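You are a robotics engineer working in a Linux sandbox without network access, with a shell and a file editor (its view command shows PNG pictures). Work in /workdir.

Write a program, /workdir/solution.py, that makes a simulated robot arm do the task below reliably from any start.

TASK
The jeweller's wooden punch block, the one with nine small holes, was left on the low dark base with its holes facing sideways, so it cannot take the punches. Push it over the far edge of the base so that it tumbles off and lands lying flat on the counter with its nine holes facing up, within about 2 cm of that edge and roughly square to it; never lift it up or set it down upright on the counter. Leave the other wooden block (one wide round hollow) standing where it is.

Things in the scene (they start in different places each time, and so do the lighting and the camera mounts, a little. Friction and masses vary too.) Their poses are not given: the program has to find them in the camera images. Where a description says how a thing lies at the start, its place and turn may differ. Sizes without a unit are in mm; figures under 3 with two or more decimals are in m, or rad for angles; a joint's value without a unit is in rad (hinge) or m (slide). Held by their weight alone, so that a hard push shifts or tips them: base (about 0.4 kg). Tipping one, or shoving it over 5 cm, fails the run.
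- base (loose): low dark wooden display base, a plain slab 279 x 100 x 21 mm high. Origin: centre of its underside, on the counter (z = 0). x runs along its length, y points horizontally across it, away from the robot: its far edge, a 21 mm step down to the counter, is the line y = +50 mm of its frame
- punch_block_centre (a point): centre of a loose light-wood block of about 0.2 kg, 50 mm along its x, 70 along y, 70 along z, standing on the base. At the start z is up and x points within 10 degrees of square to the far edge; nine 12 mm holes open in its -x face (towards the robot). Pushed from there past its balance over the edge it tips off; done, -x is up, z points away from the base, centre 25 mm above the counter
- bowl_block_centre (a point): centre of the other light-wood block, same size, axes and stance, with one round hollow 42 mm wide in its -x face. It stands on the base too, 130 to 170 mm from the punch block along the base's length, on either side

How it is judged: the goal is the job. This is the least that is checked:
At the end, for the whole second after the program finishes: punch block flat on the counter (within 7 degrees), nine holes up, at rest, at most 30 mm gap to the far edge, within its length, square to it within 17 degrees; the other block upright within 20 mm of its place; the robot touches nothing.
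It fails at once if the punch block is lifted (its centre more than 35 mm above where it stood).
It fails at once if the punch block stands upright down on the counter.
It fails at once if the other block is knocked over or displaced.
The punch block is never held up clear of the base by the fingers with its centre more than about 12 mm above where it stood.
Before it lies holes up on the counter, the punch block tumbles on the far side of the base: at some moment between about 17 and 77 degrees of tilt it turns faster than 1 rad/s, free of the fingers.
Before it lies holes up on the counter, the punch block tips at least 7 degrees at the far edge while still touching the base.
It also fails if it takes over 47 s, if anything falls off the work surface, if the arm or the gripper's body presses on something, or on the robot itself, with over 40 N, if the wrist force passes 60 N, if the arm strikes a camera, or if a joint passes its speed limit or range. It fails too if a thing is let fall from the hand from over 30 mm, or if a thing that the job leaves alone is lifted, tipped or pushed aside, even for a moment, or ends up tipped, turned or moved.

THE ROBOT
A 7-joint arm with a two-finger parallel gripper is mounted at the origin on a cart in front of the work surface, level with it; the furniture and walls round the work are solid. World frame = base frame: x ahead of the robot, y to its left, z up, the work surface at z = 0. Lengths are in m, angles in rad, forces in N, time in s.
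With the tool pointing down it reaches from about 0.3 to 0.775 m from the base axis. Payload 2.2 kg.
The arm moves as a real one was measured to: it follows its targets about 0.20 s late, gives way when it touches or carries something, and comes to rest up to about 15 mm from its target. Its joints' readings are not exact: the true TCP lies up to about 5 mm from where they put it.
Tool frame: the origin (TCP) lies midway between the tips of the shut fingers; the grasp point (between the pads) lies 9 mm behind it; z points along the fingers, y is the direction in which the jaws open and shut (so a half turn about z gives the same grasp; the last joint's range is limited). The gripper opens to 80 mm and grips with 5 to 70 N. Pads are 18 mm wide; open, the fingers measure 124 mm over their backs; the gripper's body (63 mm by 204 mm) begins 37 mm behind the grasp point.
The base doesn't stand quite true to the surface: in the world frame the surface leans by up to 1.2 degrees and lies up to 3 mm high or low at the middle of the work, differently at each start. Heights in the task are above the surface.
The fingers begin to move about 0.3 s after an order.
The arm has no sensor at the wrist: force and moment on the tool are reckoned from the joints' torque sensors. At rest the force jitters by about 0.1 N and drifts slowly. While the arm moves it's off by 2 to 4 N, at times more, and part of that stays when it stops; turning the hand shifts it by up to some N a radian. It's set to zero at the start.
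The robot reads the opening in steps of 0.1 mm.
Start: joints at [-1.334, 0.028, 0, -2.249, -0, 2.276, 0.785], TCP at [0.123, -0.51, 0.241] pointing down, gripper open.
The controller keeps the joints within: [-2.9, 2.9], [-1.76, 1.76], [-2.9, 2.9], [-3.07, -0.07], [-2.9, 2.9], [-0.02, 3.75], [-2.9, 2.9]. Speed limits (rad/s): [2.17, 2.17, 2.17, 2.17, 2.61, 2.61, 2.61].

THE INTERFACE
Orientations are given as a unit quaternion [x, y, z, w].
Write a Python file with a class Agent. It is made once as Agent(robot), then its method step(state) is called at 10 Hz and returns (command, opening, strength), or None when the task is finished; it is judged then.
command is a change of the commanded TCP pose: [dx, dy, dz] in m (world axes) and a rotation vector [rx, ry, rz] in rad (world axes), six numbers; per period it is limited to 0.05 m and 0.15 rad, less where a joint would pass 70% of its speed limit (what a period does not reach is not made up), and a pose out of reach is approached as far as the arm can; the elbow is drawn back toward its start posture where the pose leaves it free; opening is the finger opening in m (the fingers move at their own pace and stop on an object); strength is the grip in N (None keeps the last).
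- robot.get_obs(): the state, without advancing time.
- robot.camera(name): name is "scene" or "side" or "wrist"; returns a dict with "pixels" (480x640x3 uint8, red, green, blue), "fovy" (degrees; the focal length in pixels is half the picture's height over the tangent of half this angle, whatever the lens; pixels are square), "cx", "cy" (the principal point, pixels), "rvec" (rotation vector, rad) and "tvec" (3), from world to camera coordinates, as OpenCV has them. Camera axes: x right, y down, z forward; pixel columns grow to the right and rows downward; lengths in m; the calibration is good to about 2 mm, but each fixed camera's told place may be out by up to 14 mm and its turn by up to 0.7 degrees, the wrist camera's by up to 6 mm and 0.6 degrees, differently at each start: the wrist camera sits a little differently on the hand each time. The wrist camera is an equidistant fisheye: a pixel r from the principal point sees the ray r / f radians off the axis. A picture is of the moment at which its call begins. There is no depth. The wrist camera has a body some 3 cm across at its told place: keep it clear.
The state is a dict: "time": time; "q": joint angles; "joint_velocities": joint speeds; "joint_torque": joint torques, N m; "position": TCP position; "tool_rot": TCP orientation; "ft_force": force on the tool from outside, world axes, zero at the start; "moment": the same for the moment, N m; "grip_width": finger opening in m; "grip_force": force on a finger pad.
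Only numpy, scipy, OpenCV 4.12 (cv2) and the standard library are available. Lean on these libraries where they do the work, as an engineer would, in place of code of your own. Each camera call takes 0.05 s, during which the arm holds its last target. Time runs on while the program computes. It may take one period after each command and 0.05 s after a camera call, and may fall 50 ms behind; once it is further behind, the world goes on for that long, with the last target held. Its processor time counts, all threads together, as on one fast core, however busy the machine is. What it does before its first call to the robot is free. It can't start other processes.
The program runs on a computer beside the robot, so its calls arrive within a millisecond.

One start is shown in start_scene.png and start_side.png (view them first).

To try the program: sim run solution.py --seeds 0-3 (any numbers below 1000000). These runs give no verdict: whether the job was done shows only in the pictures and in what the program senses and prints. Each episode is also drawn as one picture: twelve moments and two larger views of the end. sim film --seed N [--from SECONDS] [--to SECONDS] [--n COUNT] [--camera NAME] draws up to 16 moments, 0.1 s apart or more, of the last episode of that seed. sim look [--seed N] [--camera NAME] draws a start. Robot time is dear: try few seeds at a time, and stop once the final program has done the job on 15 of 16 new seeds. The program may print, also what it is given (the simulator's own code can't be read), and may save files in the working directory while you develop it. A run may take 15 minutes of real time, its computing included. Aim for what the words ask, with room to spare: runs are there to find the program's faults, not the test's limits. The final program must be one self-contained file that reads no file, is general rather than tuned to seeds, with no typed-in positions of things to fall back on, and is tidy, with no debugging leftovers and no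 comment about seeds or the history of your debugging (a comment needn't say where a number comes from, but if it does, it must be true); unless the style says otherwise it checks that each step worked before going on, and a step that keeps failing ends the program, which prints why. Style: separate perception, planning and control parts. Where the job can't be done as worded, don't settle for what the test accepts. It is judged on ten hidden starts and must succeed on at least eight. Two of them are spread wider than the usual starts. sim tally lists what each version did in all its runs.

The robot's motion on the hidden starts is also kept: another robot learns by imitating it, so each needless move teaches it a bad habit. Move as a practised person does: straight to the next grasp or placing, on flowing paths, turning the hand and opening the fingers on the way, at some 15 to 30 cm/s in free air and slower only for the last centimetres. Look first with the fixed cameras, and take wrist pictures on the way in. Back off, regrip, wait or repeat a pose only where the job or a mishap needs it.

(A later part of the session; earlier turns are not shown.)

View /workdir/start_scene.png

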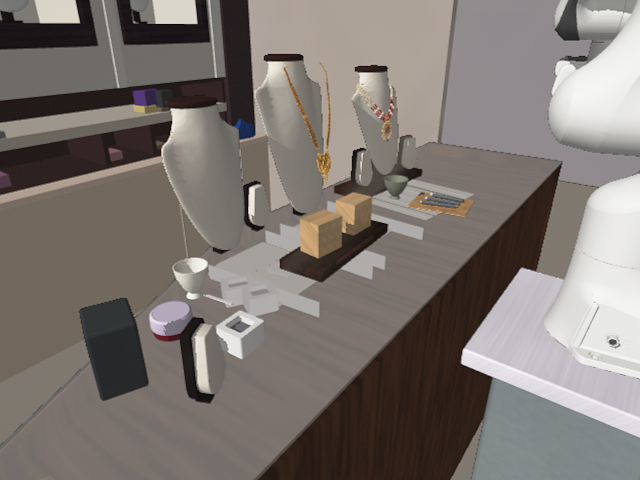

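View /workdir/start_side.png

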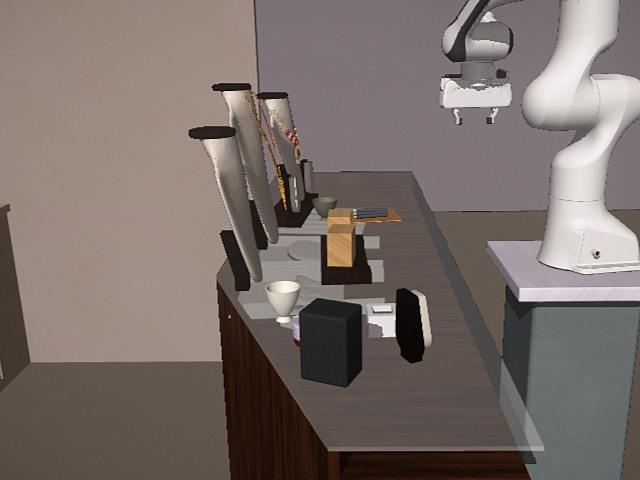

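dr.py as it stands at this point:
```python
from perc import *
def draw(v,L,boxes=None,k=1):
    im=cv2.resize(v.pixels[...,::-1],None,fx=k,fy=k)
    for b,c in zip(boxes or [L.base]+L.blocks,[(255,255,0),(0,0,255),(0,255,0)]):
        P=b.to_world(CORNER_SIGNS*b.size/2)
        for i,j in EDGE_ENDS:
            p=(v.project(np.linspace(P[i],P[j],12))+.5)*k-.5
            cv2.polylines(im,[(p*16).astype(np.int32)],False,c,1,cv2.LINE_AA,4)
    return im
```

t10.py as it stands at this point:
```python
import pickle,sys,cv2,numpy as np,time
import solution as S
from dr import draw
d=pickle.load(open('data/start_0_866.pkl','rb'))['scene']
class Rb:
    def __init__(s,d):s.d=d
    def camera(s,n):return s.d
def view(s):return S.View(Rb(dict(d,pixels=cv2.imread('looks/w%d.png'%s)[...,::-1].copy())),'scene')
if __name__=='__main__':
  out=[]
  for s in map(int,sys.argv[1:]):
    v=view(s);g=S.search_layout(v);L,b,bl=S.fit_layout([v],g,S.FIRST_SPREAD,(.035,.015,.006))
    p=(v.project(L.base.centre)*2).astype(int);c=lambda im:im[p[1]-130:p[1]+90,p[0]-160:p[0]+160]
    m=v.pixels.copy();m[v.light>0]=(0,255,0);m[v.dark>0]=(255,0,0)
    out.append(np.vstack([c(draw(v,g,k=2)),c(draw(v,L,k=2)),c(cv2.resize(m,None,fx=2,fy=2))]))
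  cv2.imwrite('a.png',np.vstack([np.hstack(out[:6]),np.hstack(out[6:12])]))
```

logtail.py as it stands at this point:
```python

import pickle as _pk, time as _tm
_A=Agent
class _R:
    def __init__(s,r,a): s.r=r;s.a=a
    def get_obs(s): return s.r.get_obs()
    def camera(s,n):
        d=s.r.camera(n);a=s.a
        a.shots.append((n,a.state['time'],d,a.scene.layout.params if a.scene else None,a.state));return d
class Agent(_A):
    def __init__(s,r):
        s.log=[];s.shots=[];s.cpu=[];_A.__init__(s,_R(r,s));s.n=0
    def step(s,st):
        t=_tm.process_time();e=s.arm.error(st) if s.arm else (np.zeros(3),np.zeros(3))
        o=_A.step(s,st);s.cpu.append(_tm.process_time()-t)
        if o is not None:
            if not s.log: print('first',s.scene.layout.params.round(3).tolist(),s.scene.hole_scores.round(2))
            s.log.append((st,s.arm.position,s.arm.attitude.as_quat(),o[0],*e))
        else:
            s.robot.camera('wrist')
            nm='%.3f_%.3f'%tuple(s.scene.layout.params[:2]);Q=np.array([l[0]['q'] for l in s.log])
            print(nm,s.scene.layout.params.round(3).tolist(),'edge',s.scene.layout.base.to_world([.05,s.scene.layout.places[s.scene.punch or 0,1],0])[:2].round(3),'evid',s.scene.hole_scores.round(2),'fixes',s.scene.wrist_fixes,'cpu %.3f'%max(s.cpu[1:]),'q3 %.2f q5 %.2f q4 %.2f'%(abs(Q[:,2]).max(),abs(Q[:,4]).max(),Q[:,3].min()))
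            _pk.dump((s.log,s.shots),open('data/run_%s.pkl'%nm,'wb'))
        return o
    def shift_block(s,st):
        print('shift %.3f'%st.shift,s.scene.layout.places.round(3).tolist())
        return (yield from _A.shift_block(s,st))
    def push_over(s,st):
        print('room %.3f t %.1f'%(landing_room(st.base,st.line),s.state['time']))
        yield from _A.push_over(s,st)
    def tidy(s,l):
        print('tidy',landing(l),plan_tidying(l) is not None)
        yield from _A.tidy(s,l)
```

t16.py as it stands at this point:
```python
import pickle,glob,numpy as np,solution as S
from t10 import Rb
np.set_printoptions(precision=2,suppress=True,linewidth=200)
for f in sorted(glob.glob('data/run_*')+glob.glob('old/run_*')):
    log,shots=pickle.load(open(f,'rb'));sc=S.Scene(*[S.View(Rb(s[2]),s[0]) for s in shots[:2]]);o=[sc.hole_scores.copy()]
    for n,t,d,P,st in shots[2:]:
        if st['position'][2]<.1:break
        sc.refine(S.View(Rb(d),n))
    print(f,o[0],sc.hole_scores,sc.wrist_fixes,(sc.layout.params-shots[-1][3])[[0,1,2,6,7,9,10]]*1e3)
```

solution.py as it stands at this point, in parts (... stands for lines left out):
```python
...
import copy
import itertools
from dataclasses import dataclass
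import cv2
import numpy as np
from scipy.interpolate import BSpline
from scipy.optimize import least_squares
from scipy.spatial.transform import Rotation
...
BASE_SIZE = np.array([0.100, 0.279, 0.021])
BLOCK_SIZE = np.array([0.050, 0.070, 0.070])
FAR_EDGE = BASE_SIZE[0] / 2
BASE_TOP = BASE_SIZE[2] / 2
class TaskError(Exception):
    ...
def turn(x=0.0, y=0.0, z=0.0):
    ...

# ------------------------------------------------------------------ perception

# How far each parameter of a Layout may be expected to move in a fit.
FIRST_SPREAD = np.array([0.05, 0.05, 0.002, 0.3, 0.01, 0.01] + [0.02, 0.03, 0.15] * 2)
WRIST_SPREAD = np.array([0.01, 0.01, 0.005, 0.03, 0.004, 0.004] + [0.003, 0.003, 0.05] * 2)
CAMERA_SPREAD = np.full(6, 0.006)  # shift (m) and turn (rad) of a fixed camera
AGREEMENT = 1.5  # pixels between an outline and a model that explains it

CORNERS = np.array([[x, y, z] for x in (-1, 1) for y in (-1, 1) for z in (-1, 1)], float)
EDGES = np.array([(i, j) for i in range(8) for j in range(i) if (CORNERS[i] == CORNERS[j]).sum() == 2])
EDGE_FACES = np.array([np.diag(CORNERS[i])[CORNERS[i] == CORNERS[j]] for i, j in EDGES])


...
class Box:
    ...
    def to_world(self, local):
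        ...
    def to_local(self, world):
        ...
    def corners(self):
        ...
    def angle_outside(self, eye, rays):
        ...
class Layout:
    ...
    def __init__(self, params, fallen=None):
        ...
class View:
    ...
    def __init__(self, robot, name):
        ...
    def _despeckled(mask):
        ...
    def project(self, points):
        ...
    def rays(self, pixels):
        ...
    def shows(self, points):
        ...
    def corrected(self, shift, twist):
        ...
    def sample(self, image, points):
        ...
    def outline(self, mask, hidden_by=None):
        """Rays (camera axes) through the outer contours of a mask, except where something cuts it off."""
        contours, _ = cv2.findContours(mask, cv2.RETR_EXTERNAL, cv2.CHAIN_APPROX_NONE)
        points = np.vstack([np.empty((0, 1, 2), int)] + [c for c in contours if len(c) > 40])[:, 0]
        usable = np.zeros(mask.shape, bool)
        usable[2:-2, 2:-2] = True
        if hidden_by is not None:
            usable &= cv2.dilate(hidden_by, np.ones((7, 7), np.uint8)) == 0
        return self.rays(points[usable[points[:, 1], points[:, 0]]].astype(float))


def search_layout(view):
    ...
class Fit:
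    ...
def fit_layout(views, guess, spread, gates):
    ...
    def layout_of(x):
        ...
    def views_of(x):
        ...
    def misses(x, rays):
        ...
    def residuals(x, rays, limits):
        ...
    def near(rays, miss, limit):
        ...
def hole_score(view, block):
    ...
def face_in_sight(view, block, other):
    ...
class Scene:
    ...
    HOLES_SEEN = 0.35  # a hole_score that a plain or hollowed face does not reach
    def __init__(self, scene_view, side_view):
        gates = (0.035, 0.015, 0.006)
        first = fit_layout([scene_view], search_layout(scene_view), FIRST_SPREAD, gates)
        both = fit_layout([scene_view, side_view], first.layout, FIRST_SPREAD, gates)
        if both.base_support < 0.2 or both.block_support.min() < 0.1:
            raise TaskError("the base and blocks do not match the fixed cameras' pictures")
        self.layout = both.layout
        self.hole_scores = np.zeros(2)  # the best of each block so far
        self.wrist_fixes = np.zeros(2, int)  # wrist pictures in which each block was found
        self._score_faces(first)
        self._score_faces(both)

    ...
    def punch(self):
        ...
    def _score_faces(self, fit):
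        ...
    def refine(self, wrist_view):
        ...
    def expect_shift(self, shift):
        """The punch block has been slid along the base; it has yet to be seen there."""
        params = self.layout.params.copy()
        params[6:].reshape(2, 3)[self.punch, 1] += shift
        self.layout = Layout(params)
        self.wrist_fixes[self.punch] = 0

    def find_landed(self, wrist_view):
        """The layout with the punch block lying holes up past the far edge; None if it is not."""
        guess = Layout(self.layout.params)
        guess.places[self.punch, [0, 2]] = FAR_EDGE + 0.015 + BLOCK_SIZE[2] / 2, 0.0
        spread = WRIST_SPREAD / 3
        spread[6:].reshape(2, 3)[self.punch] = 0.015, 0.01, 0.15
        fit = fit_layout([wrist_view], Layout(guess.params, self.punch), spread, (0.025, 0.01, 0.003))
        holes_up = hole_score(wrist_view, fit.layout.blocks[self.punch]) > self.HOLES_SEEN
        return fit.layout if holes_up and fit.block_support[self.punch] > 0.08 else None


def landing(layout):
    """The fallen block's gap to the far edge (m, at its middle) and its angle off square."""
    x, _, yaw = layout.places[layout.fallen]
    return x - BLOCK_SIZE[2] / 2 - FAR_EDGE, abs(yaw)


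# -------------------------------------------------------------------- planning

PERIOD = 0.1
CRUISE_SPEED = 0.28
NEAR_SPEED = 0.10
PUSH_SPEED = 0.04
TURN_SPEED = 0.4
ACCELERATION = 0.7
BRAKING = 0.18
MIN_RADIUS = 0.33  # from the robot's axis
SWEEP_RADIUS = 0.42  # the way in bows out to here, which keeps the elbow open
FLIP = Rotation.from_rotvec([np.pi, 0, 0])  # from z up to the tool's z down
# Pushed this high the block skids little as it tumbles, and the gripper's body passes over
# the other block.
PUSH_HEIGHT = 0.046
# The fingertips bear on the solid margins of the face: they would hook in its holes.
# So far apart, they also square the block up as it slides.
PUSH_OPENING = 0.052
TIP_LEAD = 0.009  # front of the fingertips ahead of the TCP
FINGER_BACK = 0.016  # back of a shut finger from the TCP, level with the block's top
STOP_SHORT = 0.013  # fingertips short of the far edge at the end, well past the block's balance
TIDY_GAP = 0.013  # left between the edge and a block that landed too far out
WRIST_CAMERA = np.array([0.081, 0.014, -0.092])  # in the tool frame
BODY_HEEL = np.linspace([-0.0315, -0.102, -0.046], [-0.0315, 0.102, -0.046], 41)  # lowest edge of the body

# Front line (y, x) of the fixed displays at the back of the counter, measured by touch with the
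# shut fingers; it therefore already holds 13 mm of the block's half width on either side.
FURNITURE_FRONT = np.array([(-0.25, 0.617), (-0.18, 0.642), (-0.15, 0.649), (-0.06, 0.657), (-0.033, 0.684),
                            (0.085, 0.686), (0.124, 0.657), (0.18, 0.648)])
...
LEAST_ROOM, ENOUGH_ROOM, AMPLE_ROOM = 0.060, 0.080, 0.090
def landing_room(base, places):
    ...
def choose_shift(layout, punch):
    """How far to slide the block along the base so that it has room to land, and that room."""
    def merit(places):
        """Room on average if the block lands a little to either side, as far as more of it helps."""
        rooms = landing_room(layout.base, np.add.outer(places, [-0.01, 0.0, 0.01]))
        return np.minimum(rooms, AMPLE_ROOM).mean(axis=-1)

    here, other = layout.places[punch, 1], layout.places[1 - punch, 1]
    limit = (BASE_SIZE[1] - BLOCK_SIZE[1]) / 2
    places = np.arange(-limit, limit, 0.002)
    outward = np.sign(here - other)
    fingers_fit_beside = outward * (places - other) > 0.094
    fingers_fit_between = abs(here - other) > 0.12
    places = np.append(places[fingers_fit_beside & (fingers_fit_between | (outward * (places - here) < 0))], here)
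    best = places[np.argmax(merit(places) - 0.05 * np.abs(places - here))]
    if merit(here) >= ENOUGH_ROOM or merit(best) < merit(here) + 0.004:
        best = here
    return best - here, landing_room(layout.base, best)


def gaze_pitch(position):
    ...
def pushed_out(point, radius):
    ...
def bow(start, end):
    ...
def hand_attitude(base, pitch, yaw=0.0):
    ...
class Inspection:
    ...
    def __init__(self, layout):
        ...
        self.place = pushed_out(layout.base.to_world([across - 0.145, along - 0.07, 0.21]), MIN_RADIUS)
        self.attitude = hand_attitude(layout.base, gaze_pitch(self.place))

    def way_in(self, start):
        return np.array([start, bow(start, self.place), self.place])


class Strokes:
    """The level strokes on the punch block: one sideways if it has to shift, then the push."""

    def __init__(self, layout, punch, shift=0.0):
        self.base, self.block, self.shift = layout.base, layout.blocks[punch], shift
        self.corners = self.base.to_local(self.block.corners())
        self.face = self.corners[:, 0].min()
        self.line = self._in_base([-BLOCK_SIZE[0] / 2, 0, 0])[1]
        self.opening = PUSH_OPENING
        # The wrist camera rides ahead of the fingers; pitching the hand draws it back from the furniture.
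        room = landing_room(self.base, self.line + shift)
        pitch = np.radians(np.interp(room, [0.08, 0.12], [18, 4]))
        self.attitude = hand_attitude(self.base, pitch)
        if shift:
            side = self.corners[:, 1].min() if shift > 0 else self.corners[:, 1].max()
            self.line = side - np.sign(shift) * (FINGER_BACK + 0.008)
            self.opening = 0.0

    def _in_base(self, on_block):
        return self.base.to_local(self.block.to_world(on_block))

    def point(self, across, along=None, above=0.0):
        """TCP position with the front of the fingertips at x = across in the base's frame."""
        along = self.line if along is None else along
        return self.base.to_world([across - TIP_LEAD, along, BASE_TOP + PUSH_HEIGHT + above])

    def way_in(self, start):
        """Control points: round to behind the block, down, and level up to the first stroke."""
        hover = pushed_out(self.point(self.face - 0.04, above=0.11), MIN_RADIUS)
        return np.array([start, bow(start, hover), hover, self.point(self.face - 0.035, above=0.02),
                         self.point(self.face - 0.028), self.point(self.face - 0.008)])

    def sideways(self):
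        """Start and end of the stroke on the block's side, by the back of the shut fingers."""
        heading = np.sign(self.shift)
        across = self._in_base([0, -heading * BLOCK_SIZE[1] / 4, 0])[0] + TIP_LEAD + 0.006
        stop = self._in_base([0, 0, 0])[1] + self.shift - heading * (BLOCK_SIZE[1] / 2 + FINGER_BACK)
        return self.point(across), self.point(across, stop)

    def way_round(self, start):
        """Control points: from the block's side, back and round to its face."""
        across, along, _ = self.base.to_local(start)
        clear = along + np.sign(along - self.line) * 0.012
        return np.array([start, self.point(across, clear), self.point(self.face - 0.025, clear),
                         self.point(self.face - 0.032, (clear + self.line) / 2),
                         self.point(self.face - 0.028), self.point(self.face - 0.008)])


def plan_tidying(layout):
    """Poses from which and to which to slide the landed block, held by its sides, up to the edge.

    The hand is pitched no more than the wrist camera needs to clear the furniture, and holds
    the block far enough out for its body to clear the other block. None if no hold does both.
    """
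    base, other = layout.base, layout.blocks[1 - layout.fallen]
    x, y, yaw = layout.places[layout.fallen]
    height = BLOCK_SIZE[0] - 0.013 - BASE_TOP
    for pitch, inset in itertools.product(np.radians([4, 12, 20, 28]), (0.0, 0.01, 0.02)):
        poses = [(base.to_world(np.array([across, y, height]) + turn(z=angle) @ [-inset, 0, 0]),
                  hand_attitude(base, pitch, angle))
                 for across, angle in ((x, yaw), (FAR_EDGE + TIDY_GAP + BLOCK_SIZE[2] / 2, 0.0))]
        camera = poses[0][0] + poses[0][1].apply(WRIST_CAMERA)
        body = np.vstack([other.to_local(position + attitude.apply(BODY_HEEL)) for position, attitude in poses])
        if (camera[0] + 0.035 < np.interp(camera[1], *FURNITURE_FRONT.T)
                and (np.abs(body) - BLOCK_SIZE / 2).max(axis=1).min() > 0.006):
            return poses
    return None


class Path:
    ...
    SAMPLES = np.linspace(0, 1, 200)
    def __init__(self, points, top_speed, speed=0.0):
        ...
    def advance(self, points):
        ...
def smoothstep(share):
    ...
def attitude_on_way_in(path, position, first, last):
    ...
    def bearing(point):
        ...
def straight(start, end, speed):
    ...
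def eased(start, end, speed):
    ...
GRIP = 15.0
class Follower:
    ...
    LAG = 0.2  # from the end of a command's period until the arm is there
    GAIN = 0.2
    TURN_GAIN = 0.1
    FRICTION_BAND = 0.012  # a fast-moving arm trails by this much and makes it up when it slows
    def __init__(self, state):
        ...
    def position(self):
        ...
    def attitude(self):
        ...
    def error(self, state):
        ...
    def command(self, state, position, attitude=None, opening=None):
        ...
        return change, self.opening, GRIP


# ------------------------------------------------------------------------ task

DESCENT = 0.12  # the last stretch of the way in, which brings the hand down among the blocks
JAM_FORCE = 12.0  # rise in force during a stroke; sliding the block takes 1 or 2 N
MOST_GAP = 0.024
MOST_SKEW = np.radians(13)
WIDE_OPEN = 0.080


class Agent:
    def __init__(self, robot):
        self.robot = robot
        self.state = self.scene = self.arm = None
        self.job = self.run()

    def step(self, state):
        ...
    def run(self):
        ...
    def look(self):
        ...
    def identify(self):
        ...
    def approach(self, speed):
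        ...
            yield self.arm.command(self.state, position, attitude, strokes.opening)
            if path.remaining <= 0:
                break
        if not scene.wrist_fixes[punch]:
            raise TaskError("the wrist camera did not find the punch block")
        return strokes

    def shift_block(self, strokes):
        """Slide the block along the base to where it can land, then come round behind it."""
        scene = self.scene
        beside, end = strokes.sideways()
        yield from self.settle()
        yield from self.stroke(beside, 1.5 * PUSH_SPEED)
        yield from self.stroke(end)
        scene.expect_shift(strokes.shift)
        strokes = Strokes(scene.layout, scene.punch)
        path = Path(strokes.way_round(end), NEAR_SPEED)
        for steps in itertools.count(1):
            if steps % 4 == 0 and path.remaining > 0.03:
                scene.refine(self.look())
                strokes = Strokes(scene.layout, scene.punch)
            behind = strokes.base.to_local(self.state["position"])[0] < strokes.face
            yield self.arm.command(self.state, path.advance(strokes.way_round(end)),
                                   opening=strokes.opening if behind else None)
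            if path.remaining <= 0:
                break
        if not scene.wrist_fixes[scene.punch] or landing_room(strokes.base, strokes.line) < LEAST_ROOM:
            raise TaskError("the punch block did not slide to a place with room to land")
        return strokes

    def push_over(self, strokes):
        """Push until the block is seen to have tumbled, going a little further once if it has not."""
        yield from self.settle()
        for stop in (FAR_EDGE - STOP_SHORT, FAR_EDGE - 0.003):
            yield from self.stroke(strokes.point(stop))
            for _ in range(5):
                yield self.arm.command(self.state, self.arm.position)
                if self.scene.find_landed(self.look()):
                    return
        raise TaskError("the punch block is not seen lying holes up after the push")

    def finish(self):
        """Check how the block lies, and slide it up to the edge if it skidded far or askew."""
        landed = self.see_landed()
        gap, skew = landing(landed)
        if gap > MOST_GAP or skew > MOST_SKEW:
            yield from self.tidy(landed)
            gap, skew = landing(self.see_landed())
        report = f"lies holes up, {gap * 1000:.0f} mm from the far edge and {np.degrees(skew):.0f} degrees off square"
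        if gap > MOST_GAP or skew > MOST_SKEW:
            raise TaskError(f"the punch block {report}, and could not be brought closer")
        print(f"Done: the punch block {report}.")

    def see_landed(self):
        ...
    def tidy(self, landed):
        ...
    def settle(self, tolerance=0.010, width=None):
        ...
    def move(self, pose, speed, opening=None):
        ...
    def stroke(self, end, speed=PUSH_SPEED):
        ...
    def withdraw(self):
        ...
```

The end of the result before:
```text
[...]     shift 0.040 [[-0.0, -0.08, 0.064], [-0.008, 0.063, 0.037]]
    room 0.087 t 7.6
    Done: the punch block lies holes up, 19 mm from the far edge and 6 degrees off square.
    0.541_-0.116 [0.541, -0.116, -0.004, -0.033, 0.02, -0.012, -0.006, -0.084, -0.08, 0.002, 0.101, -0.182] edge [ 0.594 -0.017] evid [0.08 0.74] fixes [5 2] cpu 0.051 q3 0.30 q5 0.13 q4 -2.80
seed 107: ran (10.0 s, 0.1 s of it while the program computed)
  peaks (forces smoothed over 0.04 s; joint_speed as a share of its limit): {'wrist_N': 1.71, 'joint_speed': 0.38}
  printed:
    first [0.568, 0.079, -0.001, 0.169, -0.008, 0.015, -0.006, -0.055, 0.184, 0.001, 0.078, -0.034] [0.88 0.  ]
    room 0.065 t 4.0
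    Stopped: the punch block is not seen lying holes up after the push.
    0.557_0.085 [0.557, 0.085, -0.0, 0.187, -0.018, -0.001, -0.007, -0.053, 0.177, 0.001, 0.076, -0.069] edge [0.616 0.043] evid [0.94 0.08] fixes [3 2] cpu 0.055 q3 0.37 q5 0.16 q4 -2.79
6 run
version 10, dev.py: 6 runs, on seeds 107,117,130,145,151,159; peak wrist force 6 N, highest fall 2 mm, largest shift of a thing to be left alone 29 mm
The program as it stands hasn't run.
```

```bash
cd /workdir; python3 - <<'E'
import cv2,numpy as np,pickle
from dr import *
rows=[]
for n in ('0.558_0.007','0.557_0.016','0.541_-0.116','0.557_0.085'):
    log,shots=pickle.load(open('data/run_%s.pkl'%n,'rb'));W=[s for s in shots if s[0]=='wrist']
    i=max(i for i in range(len(W)-3) if W[i][4]['position'][2]>.1)
    rows.append(np.hstack([draw(View(W[j][2],True),Layout(W[j+1][3])) for j in (i,i+1,i+2,i+3)]+[W[-1][2]['pixels'][...,::-1]]))
cv2.imwrite('b.png',cv2.resize(np.vstack(rows),None,fx=.62,fy=.62,interpolation=cv2.INTER_AREA))
E
sim film --seed 130 --from 3.5 --to 9 --n 16 --camera wrist
```

View /workdir/b.png

View /workdir/pics/part_7_130.png

```text
picture: /workdir/pics/part_7_130.png
```

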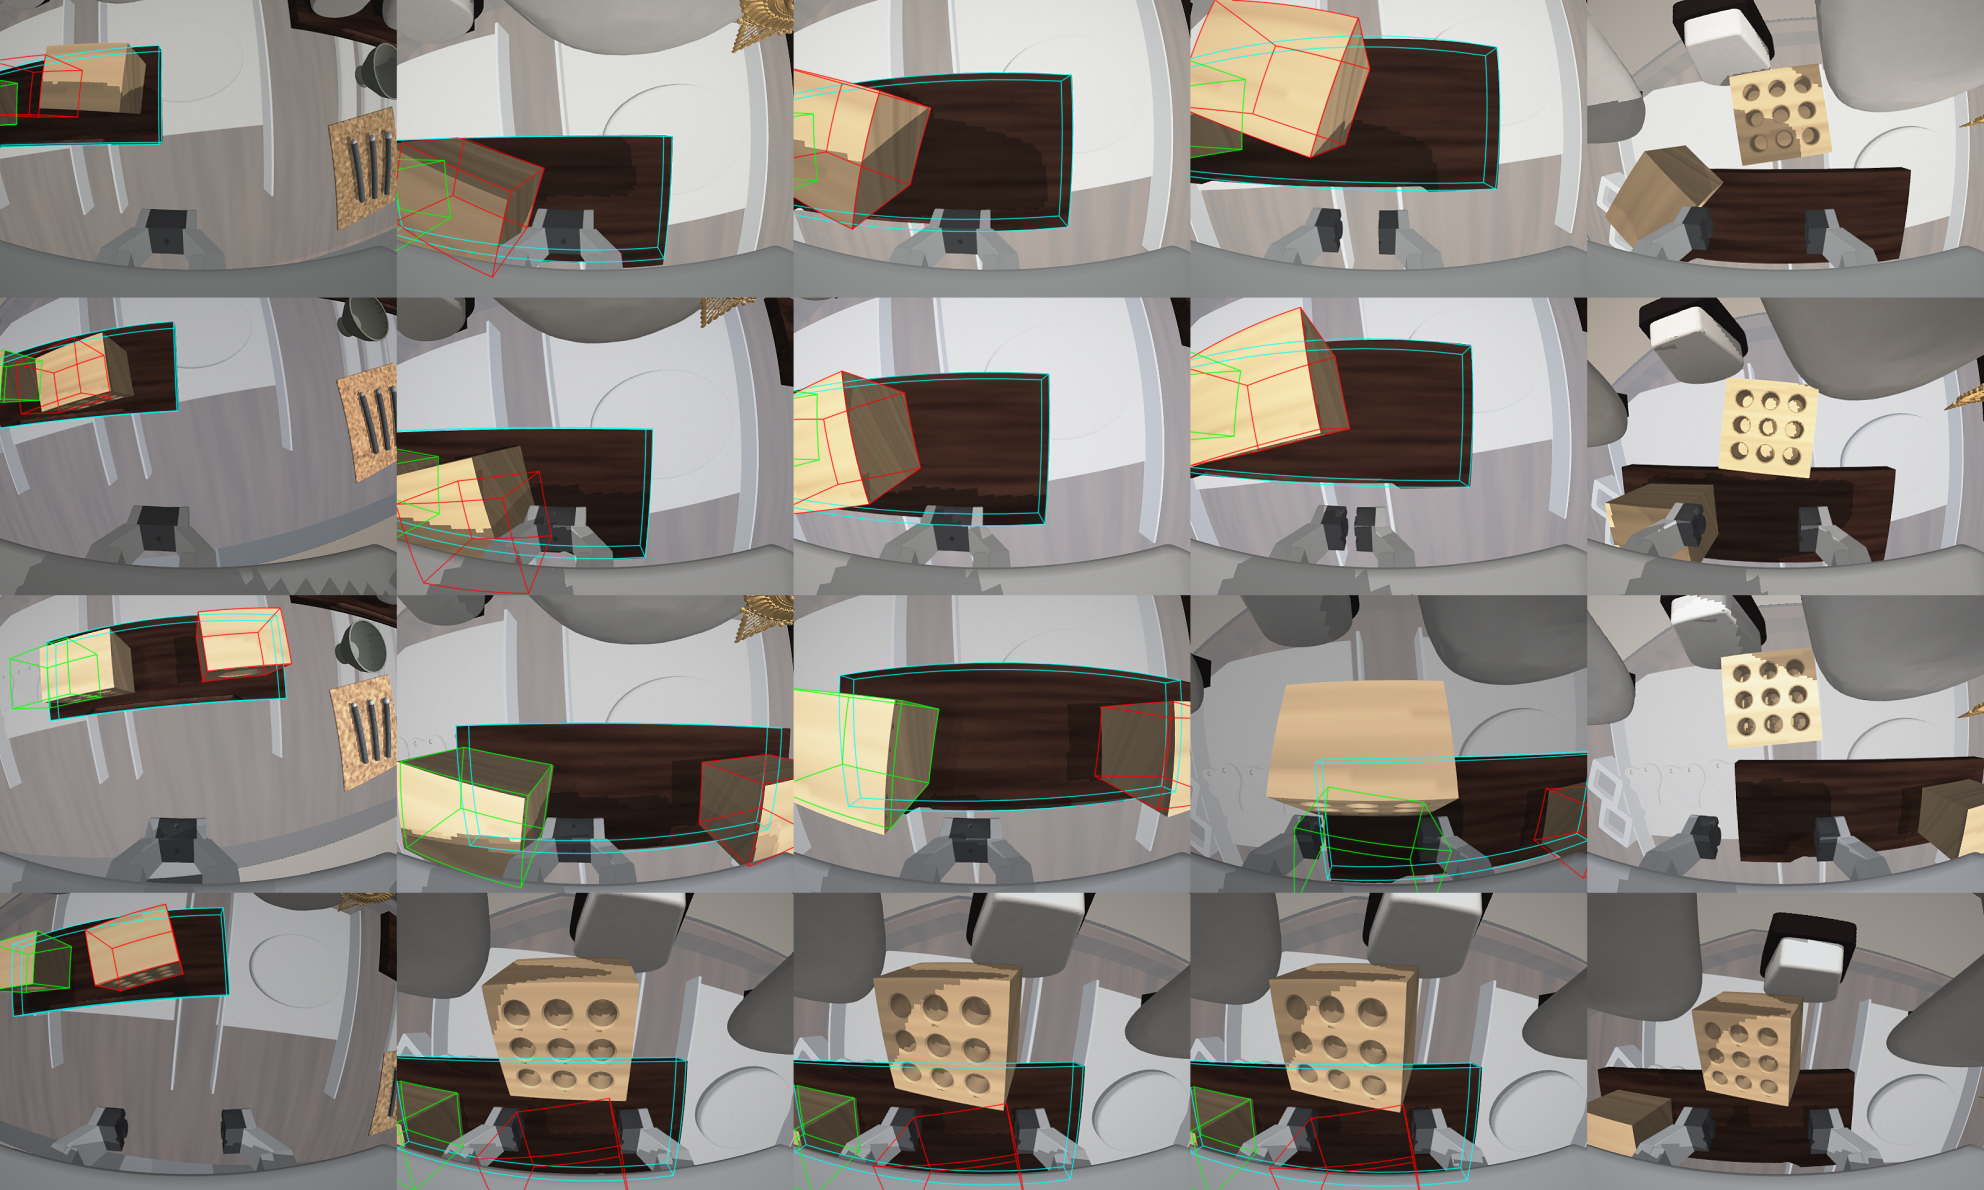

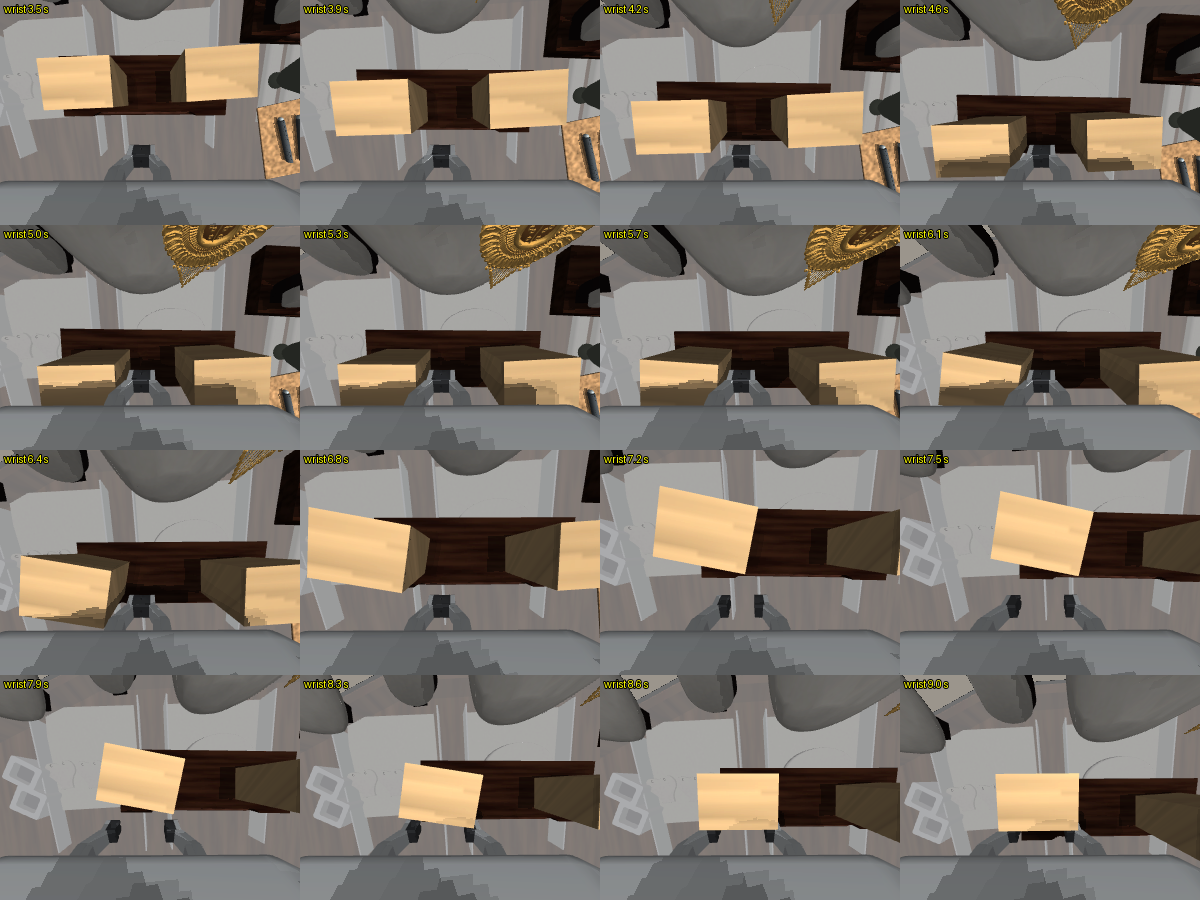

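```bash
cd /workdir; python3 - <<'E'
exec(open('ed.py').read())
rep("FINGER_BACK = 0.016  # back of a shut finger from the TCP, level with the block's top\n","""WIDE_OPEN = 0.080
CAGE_OPENING = 0.071  # guides the block by its sides without gripping it, so cannot lift it
CAGE_SPAN = 0.066  # needed to either side of the block's centre for the wide-open fingers
""")
rep("MOST_SKEW = np.radians(13)\nWIDE_OPEN = 0.080\n","MOST_SKEW = np.radians(13)\n")
between("    here, other = layout.places[punch, 1]","    best = places[",'''    here = layout.places[punch, 1]
    other = layout.base.to_local(layout.blocks[1 - punch].corners())[:, 1]
    outward = np.sign(here - other[0])
    nearest = outward * (outward * other).max() + outward * CAGE_SPAN
    furthest = outward * (BASE_SIZE[1] - BLOCK_SIZE[1]) / 2
    places = np.linspace(nearest, furthest, 60)
''')
rep("    if merit(here) >= ENOUGH_ROOM or merit(best) < merit(here) + 0.004:","    fingers_fit = outward * (here - nearest) > -0.002\n    if merit(here) >= ENOUGH_ROOM or merit(best) < merit(here) + 0.004 or not fingers_fit:")
between("class Strokes:","def plan_tidying",'''class Strokes:
    """The level strokes on the punch block: the push, or first a shift along the base."""

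    def __init__(self, layout, punch, shift=0.0):
        self.base, self.shift = layout.base, shift
        block = layout.blocks[punch]
        _, along, yaw = layout.places[punch]
        # The wrist camera rides ahead of the fingers; pitching the hand draws it back from the furniture.
        self.pitch = np.radians(np.interp(landing_room(self.base, along + shift), [0.08, 0.12], [18, 4]))
        self.attitude = hand_attitude(self.base, self.pitch, yaw if shift else 0.0)
        self.opening = WIDE_OPEN if shift else PUSH_OPENING
        self.heading = block.axes[:, 0] if shift else self.base.axes[:, 0]
        self.aim = block.to_world([-BLOCK_SIZE[0] / 2, 0, PUSH_HEIGHT - BLOCK_SIZE[2] / 2])
        self.face = ((block.corners() - self.aim) @ self.heading).min()

    def point(self, ahead, above=0.0):
        """TCP position with the front of the fingertips this far past the middle of the face."""
        return self.aim + (ahead - TIP_LEAD) * self.heading + above * self.base.axes[:, 2]

    def short_of_edge(self, distance):
        return self.point(FAR_EDGE - distance - self.base.to_local(self.aim)[0])

    def way_in(self, start):
        """Control points: round to behind the block, down, and level up to its face."""
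        hover = pushed_out(self.point(self.face - 0.04, 0.11), MIN_RADIUS)
        return np.array([start, bow(start, hover), hover, self.point(self.face - 0.035, 0.02),
                         self.point(self.face - 0.028), self.point(self.face - 0.008)])

    def shift_poses(self):
        """With the pads beside the block's centre; with it shifted and squared; backed out behind it."""
        depth = BLOCK_SIZE[0] / 2 + TIP_LEAD
        beside = self.point(depth)
        shifted = beside + self.shift * self.base.axes[:, 1]
        square = hand_attitude(self.base, self.pitch)
        return (beside, self.attitude), (shifted, square), (shifted - (depth + 0.01) * self.base.axes[:, 0], square)


''')
rep("self.wrist_fixes[self.punch] = 0","self.wrist_fixes[self.punch] = 0")
rep("        params[6:].reshape(2, 3)[self.punch, 1] += shift\n","        place = params[6:].reshape(2, 3)[self.punch]\n        place[1:] = place[1] + shift, 0.0\n")
rep("has been slid along the base;","has been slid along the base and squared;")
between("    def shift_block","    def push_over",'''    def shift_block(self, strokes):
        """Slide the block along the base, between the pads, to where it has room to land."""
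        scene = self.scene
        beside, shifted, behind = strokes.shift_poses()
        yield from self.settle(tolerance=0.004)
        yield from self.stroke(beside[0], opening_on_arrival=CAGE_OPENING)
        yield from self.move(shifted, PUSH_SPEED)
        yield from self.move(behind, 1.5 * PUSH_SPEED, WIDE_OPEN)
        scene.expect_shift(strokes.shift)
        for _ in range(3):
            yield self.arm.command(self.state, behind[0], opening=PUSH_OPENING)
        scene.refine(self.look())
        room = landing_room(scene.layout.base, scene.layout.places[scene.punch, 1])
        if not scene.wrist_fixes[scene.punch] or room < LEAST_ROOM:
            raise TaskError("the punch block did not slide to a place with room to land")
        return Strokes(scene.layout, scene.punch)

''')
rep("        yield from self.stroke(beside[0], opening_on_arrival=CAGE_OPENING)\n        yield from self.move(shifted, PUSH_SPEED)","        yield from self.stroke(beside[0], 1.5 * PUSH_SPEED)\n        yield from self.move(shifted, PUSH_SPEED, CAGE_OPENING)")
rep("for stop in (FAR_EDGE - STOP_SHORT, FAR_EDGE - 0.003):\n            yield from self.stroke(strokes.point(stop))","for short in (STOP_SHORT, STOP_SHORT - 0.01):\n            yield from self.stroke(strokes.short_of_edge(short))")
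rep("        spread[6:].reshape(2, 3)[self.punch] = 0.015, 0.01, 0.15\n","        spread[6:] = [0.015, 0.01, 0.15] * 2\n")
save()
E
sed -i 's/landing_room(st.base,st.line)/landing_room(st.base,s.scene.layout.places[s.scene.punch,1])/' logtail.py
cat > t19.py <<'E'
import pickle,glob,numpy as np,solution as S
from t10 import Rb
np.set_printoptions(precision=1,suppress=True,linewidth=200)
for f in sorted(glob.glob('data/run_*')+glob.glob('old/run_*')):
    log,shots=pickle.load(open(f,'rb'));sc=S.Scene(*[S.View(Rb(s[2]),s[0]) for s in shots[:2]])
    for n,t,d,P,st in shots[2:]:
        if st['position'][2]<.1:break
        sc.refine(S.View(Rb(d),n))
    if sc.punch is None or shots[-1][0]!='wrist':continue
    k=sc.punch;P=sc.layout.params.copy();P[7+3*k]=shots[-1][3][7+3*k];sc.layout=S.Layout(P)
    v=S.View(Rb(shots[-1][2]),'wrist');L=sc.find_landed(v)
    if L:print(f,np.array(S.landing(L))*[1e3,57.3],'other',(L.places[1-k]-sc.layout.places[1-k])*[1e3,1e3,57.3],v.shows(L.blocks[1-k].centre))
E
python3 t19.py
```

```text
data/run_0.534_0.014.pkl [8.8 3.4] other [ 3.4 -0.2 -0.6] True
data/run_0.541_-0.116.pkl [18.8  5.4] other [ 1.1  0.8 -0.3] True
data/run_0.557_0.016.pkl [3.  5.8] other [ 4.6 -1.1  8.3] True
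data/run_0.558_0.007.pkl [15.2  8.6] other [28.8  8.8 48.4] True
old/run_0.433_0.184.pkl [14.3  4.8] other [0.9 0.1 0. ] True
old/run_0.433_0.185.pkl [24.5  6.7] other [1.8 0.7 0.5] True
old/run_0.443_-0.162.pkl [20.7  9. ] other [ 3.  -0.1  0.9] True
old/run_0.449_-0.048.pkl [20.9 10.2] other [ 0.5 -1.2 -0.5] True
old/run_0.454_0.029.pkl [18.4  8.1] other [ 2.2  0.9 -1.3] True
old/run_0.458_0.045.pkl [22.8  4.1] other [ 1.  -1.2 -0. ] True
old/run_0.459_0.047.pkl [23.3  2.5] other [ 1.7 -0.1 -0.3] True
old/run_0.462_-0.046.pkl [18.5  2.7] other [7.2 0.5 7.2] True
old/run_0.462_-0.047.pkl [26.5  9.1] other [4.7 0.  1.8] True
old/run_0.473_-0.014.pkl [15.2  7.1] other [ 7.  23.2  1.5] True
old/run_0.474_-0.051.pkl [20.8  5.5] other [ 0.5  0.9 -0.2] True
old/run_0.476_-0.000.pkl [18.4  8.2] other [ 0.6 -0.8 -0.3] True
old/run_0.490_-0.156.pkl [19.6  3.6] other [ 0.6 -0.8 -0.1] True
old/run_0.504_-0.090.pkl [21.1  7.2] other [ 2.  -1.1 -0. ] True
old/run_0.506_-0.168.pkl [23.6  8.3] other [2.  0.2 0.4] True
old/run_0.528_0.025.pkl [11.8  3.4] other [ 8.   2.4 11. ] True
old/run_0.540_0.111.pkl [ 6.7 12.1] other [10.7  2.1 18.3] True
old/run_0.544_0.002.pkl [7.5 1. ] other [ 1.8  0.7 -0.1] True
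old/run_0.551_-0.001.pkl [13.8  1.1] other [ 2.9 -0.6  0.2] True
```

```bash
cd /workdir; python3 - <<'E'
exec(open('ed.py').read())
rep("        usable[2:-2, 2:-2] = True\n","        usable[2:HAND_ROW if self.fisheye else -2, 2:-2] = True\n")
rep("AGREEMENT = ","HAND_ROW = 340  # below this the hand hides parts of a wrist picture\nAGREEMENT = ")
rep("        spread[6:] = [0.015, 0.01, 0.15] * 2\n","        spread[6:] = [0.003, 0.003, 0.05] * 2\n        spread[6:].reshape(2, 3)[self.punch] = 0.015, 0.01, 0.15\n")
save()
E
python3 t19.py;python3 t16.py | cut -c1-120|head -14
```

```text
data/run_0.534_0.014.pkl [8.9 3.5] other [ 3.6 -0.5 -0.6] True
data/run_0.541_-0.116.pkl [18.8  5.4] other [ 1.   1.3 -0.2] True
data/run_0.557_0.016.pkl [3.  5.9] other [ 4.7 -1.1  8.3] True
data/run_0.558_0.007.pkl [15.1  8.6] other [ 8.4 12.5 -1.1] True
old/run_0.433_0.184.pkl [14.2  4.8] other [1.  0.3 0. ] True
old/run_0.433_0.185.pkl [24.5  6.7] other [1.9 0.8 0.3] True
old/run_0.443_-0.162.pkl [20.6  9. ] other [3.  0.1 0.9] True
old/run_0.449_-0.048.pkl [20.9 10.2] other [ 0.8 -1.   0.1] True
old/run_0.454_0.029.pkl [18.3  8.1] other [ 2.8  0.5 -0.6] True
old/run_0.458_0.045.pkl [22.9  4.2] other [ 1.1 -1.1  0.3] True
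old/run_0.459_0.047.pkl [23.3  2.5] other [ 2.1 -0.1 -0.1] True
old/run_0.462_-0.046.pkl [27.9  0.2] other [0. 0. 0.] True
old/run_0.462_-0.047.pkl [26.6  9.1] other [5.  0.2 1.7] True
old/run_0.473_-0.014.pkl [16.7  7.4] other [ 7.  22.5  1.3] True
old/run_0.474_-0.051.pkl [20.7  5.5] other [ 0.6  0.5 -0.5] True
old/run_0.476_-0.000.pkl [18.5  8.2] other [ 0.9 -1.1 -0.1] True
old/run_0.490_-0.156.pkl [19.6  3.6] other [ 0.9 -1.   0.1] True
old/run_0.504_-0.090.pkl [21.   7.1] other [ 2.  -1.5  0. ] True
old/run_0.506_-0.168.pkl [23.5  8.4] other [2.2 0.5 0.1] True
old/run_0.528_0.025.pkl [11.8  3.4] other [ 0.9 -0.7  0. ] True
old/run_0.540_0.111.pkl [ 6.6 12.2] other [ 1.2 -1.8  0.4] True
old/run_0.544_0.002.pkl [7.5 1. ] other [ 2.   0.6 -0.1] True
old/run_0.551_-0.001.pkl [13.8  1.1] other [ 2.8 -0.7  0.2] True
data/run_0.534_0.014.pkl [0.93 0.  ] [0.93 0.14] [4 3] [0. 0. 0. 0. 0. 0. 0.]
data/run_0.541_-0.116.pkl [0.06 0.74] [0.08 0.74] [4 3] [ -2.99  -4.11   5.87   5.56   4.11 -10.14 -37.26]
data/run_0.548_-0.126.pkl [0.1  0.59] [0.1  0.59] [4 4] [ 0.27  0.42  0.16 -0.01 -0.76  0.3  -0.77]
data/run_0.557_0.016.pkl [0.7 0. ] [0.71 0.  ] [3 0] [ -2.21  -1.51  -1.1  -14.81 -38.33  -3.06  -1.18]
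data/run_0.557_0.085.pkl [0.88 0.  ] [0.94 0.08] [3 2] [0. 0. 0. 0. 0. 0. 0.]
data/run_0.558_0.007.pkl [0.88 0.15] [0.88 0.15] [3 0] [ -3.35  -2.59  -3.35  -4.35 -78.4    2.71   0.89]
old/run_0.433_0.184.pkl [0.   0.85] [0.   0.85] [5 4] [ 0.05  0.22  0.74  0.5  -0.09  0.48 -0.69]
old/run_0.433_0.185.pkl [0.   0.85] [0.   0.85] [5 4] [ 0.02  0.18  0.67  0.2   0.01  0.18 -0.43]
old/run_0.436_-0.154.pkl [0. 0.] [0.06 0.86] [4 3] [ 3.79 -7.71  8.39 -0.58 -1.03 -0.92 -3.13]
old/run_0.441_-0.164.pkl [0. 0.] [0.  0.9] [4 3] [ 0.05  0.13  0.41 -0.33 -0.05 -0.38 -0.95]
old/run_0.443_-0.162.pkl [0. 0.] [0.02 0.83] [4 4] [ 0. -0.  0. -0.  0. -0.  0.]
old/run_0.449_-0.048.pkl [0.66 0.  ] [0.95 0.09] [3 2] [-0.1   0.03  0.17 -0.39 -0.2  -0.32 -0.04]
old/run_0.454_0.025.pkl [0.57 0.  ] [0.57 0.  ] [5 3] [-0.   -0.02  0.43 -0.17 -0.61 -0.01 -0.88]
old/run_0.454_0.029.pkl [0.57 0.  ] [0.57 0.  ] [4 2] [-0.04 -0.02 -0.06  0.34 -0.13  0.46 -0.24]
```

```bash
cd /workdir; python3 - <<'E'
exec(open('ed.py').read())
rep("        usable[2:HAND_ROW if self.fisheye else -2, 2:-2] = True\n","        usable[2:-2, 2:-2] = True\n")
rep("HAND_ROW = 340  # below this the hand hides parts of a wrist picture\n","")
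rep("        spread[6:] = [0.003, 0.003, 0.05] * 2\n","")
rep("        self.layout = both.layout\n","        self.layout, self.first_fit = both.layout, first\n")
rep("\n\ndef landing(",'''
    def other_block_shift(self, scene_view, landed):
        """How far the other block's corners have moved on the base since the first scene picture."""
        before, other = self.first_fit.layout, 1 - self.punch
        guess = Layout(before.params)
        guess.places[self.punch] = landed.places[self.punch]
        after = fit_layout([scene_view], Layout(guess.params, self.punch), FIRST_SPREAD / 4, (0.02, 0.006)).layout
        then, now = (layout.base.to_local(layout.blocks[other].corners()) for layout in (before, after))
        return np.linalg.norm(now - then, axis=1).max()


def landing(''')
s=s.replace("self.layout, self.first_fit = both.layout, first","self.layout, self.first_layout = both.layout, first.layout").replace("self.first_fit.layout","self.first_layout")
rep("            gap, skew = landing(self.see_landed())\n","""            landed = self.see_landed()
            gap, skew = landing(landed)
        if self.scene.other_block_shift(View(self.robot, "scene"), landed) > MOST_OTHER_SHIFT:
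            raise TaskError("the other block is no longer where it stood")
""")
rep("MOST_GAP = ","MOST_OTHER_SHIFT = 0.015\nMOST_GAP = ")
save()
E
cat >> logtail.py <<'E'
_o=Scene.other_block_shift
def _o2(s,*a):
    r=_o(s,*a);print('other %.4f'%r);return r
Scene.other_block_shift=_o2
E
mv data/run_* old/; cat solution.py logtail.py > dev.py; sim run dev.py --seeds 117,159,130,101 | grep -v drawn; sim tally | tail -2
```

```text
seed 117: ran (11.97 s, 0.17 s of it while the program computed)
  peaks (forces smoothed over 0.04 s; joint_speed as a share of its limit): {'wrist_N': 4.01, 'joint_speed': 0.43}
  printed:
    first [0.543, -0.001, -0.001, -0.092, 0.017, 0.012, 0.007, -0.088, -0.132, 0.004, 0.077, -0.065] [0.88 0.15]
    shift 0.061 [[0.007, -0.09, -0.115], [0.004, 0.075, -0.047]]
    room 0.064 t 7.5
    other 0.0035
    Done: the punch block lies holes up, 1 mm from the far edge and 6 degrees off square.
    0.555_0.007 [0.555, 0.007, -0.002, -0.077, 0.008, -0.01, 0.01, -0.028, -0.008, 0.006, 0.074, -0.064] edge [ 0.602 -0.025] evid [0.9  0.15] fixes [1 4] cpu 0.089 q3 0.37 q5 0.41 q4 -2.79
seed 159: ran (10.04 s, 0.14 s of it while the program computed)
  peaks (forces smoothed over 0.04 s; joint_speed as a share of its limit): {'wrist_N': 2.49, 'joint_speed': 0.67}
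  printed:
    first [0.552, 0.024, 0.001, -0.119, -0.001, 0.014, -0.015, -0.052, 0.132, 0.004, 0.067, -0.118] [0.7 0. ]
    room 0.061 t 3.8
    Stopped: the punch block is not seen lying holes up after the push.
    0.556_0.016 [0.556, 0.016, -0.002, -0.135, -0.013, -0.004, -0.011, -0.056, 0.144, 0.006, 0.066, -0.096] edge [ 0.598 -0.046] evid [0.74 0.  ] fixes [4 2] cpu 0.059 q3 0.41 q5 0.67 q4 -2.81
seed 130: ran (12.08 s, 0.18 s of it while the program computed)
  peaks (forces smoothed over 0.04 s; joint_speed as a share of its limit): {'wrist_N': 1.45, 'joint_speed': 0.38}
  printed:
    first [0.537, -0.14, -0.0, -0.06, 0.002, 0.002, 0.0, -0.065, 0.015, -0.009, 0.077, 0.013] [0.06 0.74]
    shift 0.041 [[-0.001, -0.08, 0.061], [-0.009, 0.063, 0.033]]
    room 0.082 t 7.1
    other 0.0015
    Done: the punch block lies holes up, 7 mm from the far edge and 7 degrees off square.
    0.542_-0.118 [0.542, -0.118, -0.0, -0.025, 0.034, -0.003, -0.003, -0.083, 0.028, -0.01, 0.102, -0.001] edge [ 0.594 -0.018] evid [0.08 0.77] fixes [5 1] cpu 0.089 q3 0.35 q5 0.16 q4 -2.81
seed 101: ran (12.04 s, 0.14 s of it while the program computed)
  peaks (forces smoothed over 0.04 s; joint_speed as a share of its limit): {'wrist_N': 4.82, 'joint_speed': 0.38}
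  printed:
    first [0.557, 0.007, 0.0, 0.092, -0.001, -0.01, -0.005, -0.066, -0.217, 0.016, 0.081, 0.025] [0.9  0.03]
    shift 0.043 [[-0.003, -0.067, -0.169], [0.015, 0.08, 0.045]]
    room 0.077 t 7.1
    other 0.0016
    Done: the punch block lies holes up, 7 mm from the far edge and 6 degrees off square.
    0.549_-0.001 [0.549, -0.001, 0.004, 0.089, -0.016, -0.025, 0.003, -0.026, -0.045, 0.016, 0.079, 0.042] edge [ 0.601 -0.022] evid [0.9  0.03] fixes [1 4] cpu 0.086 q3 0.35 q5 0.31 q4 -2.78
4 run
version 11, dev.py: 4 runs, on seeds 101,117,130,159; peak wrist force 5 N, highest fall 0 mm, largest shift of a thing to be left alone 1 mm
The program as it stands hasn't run.
```

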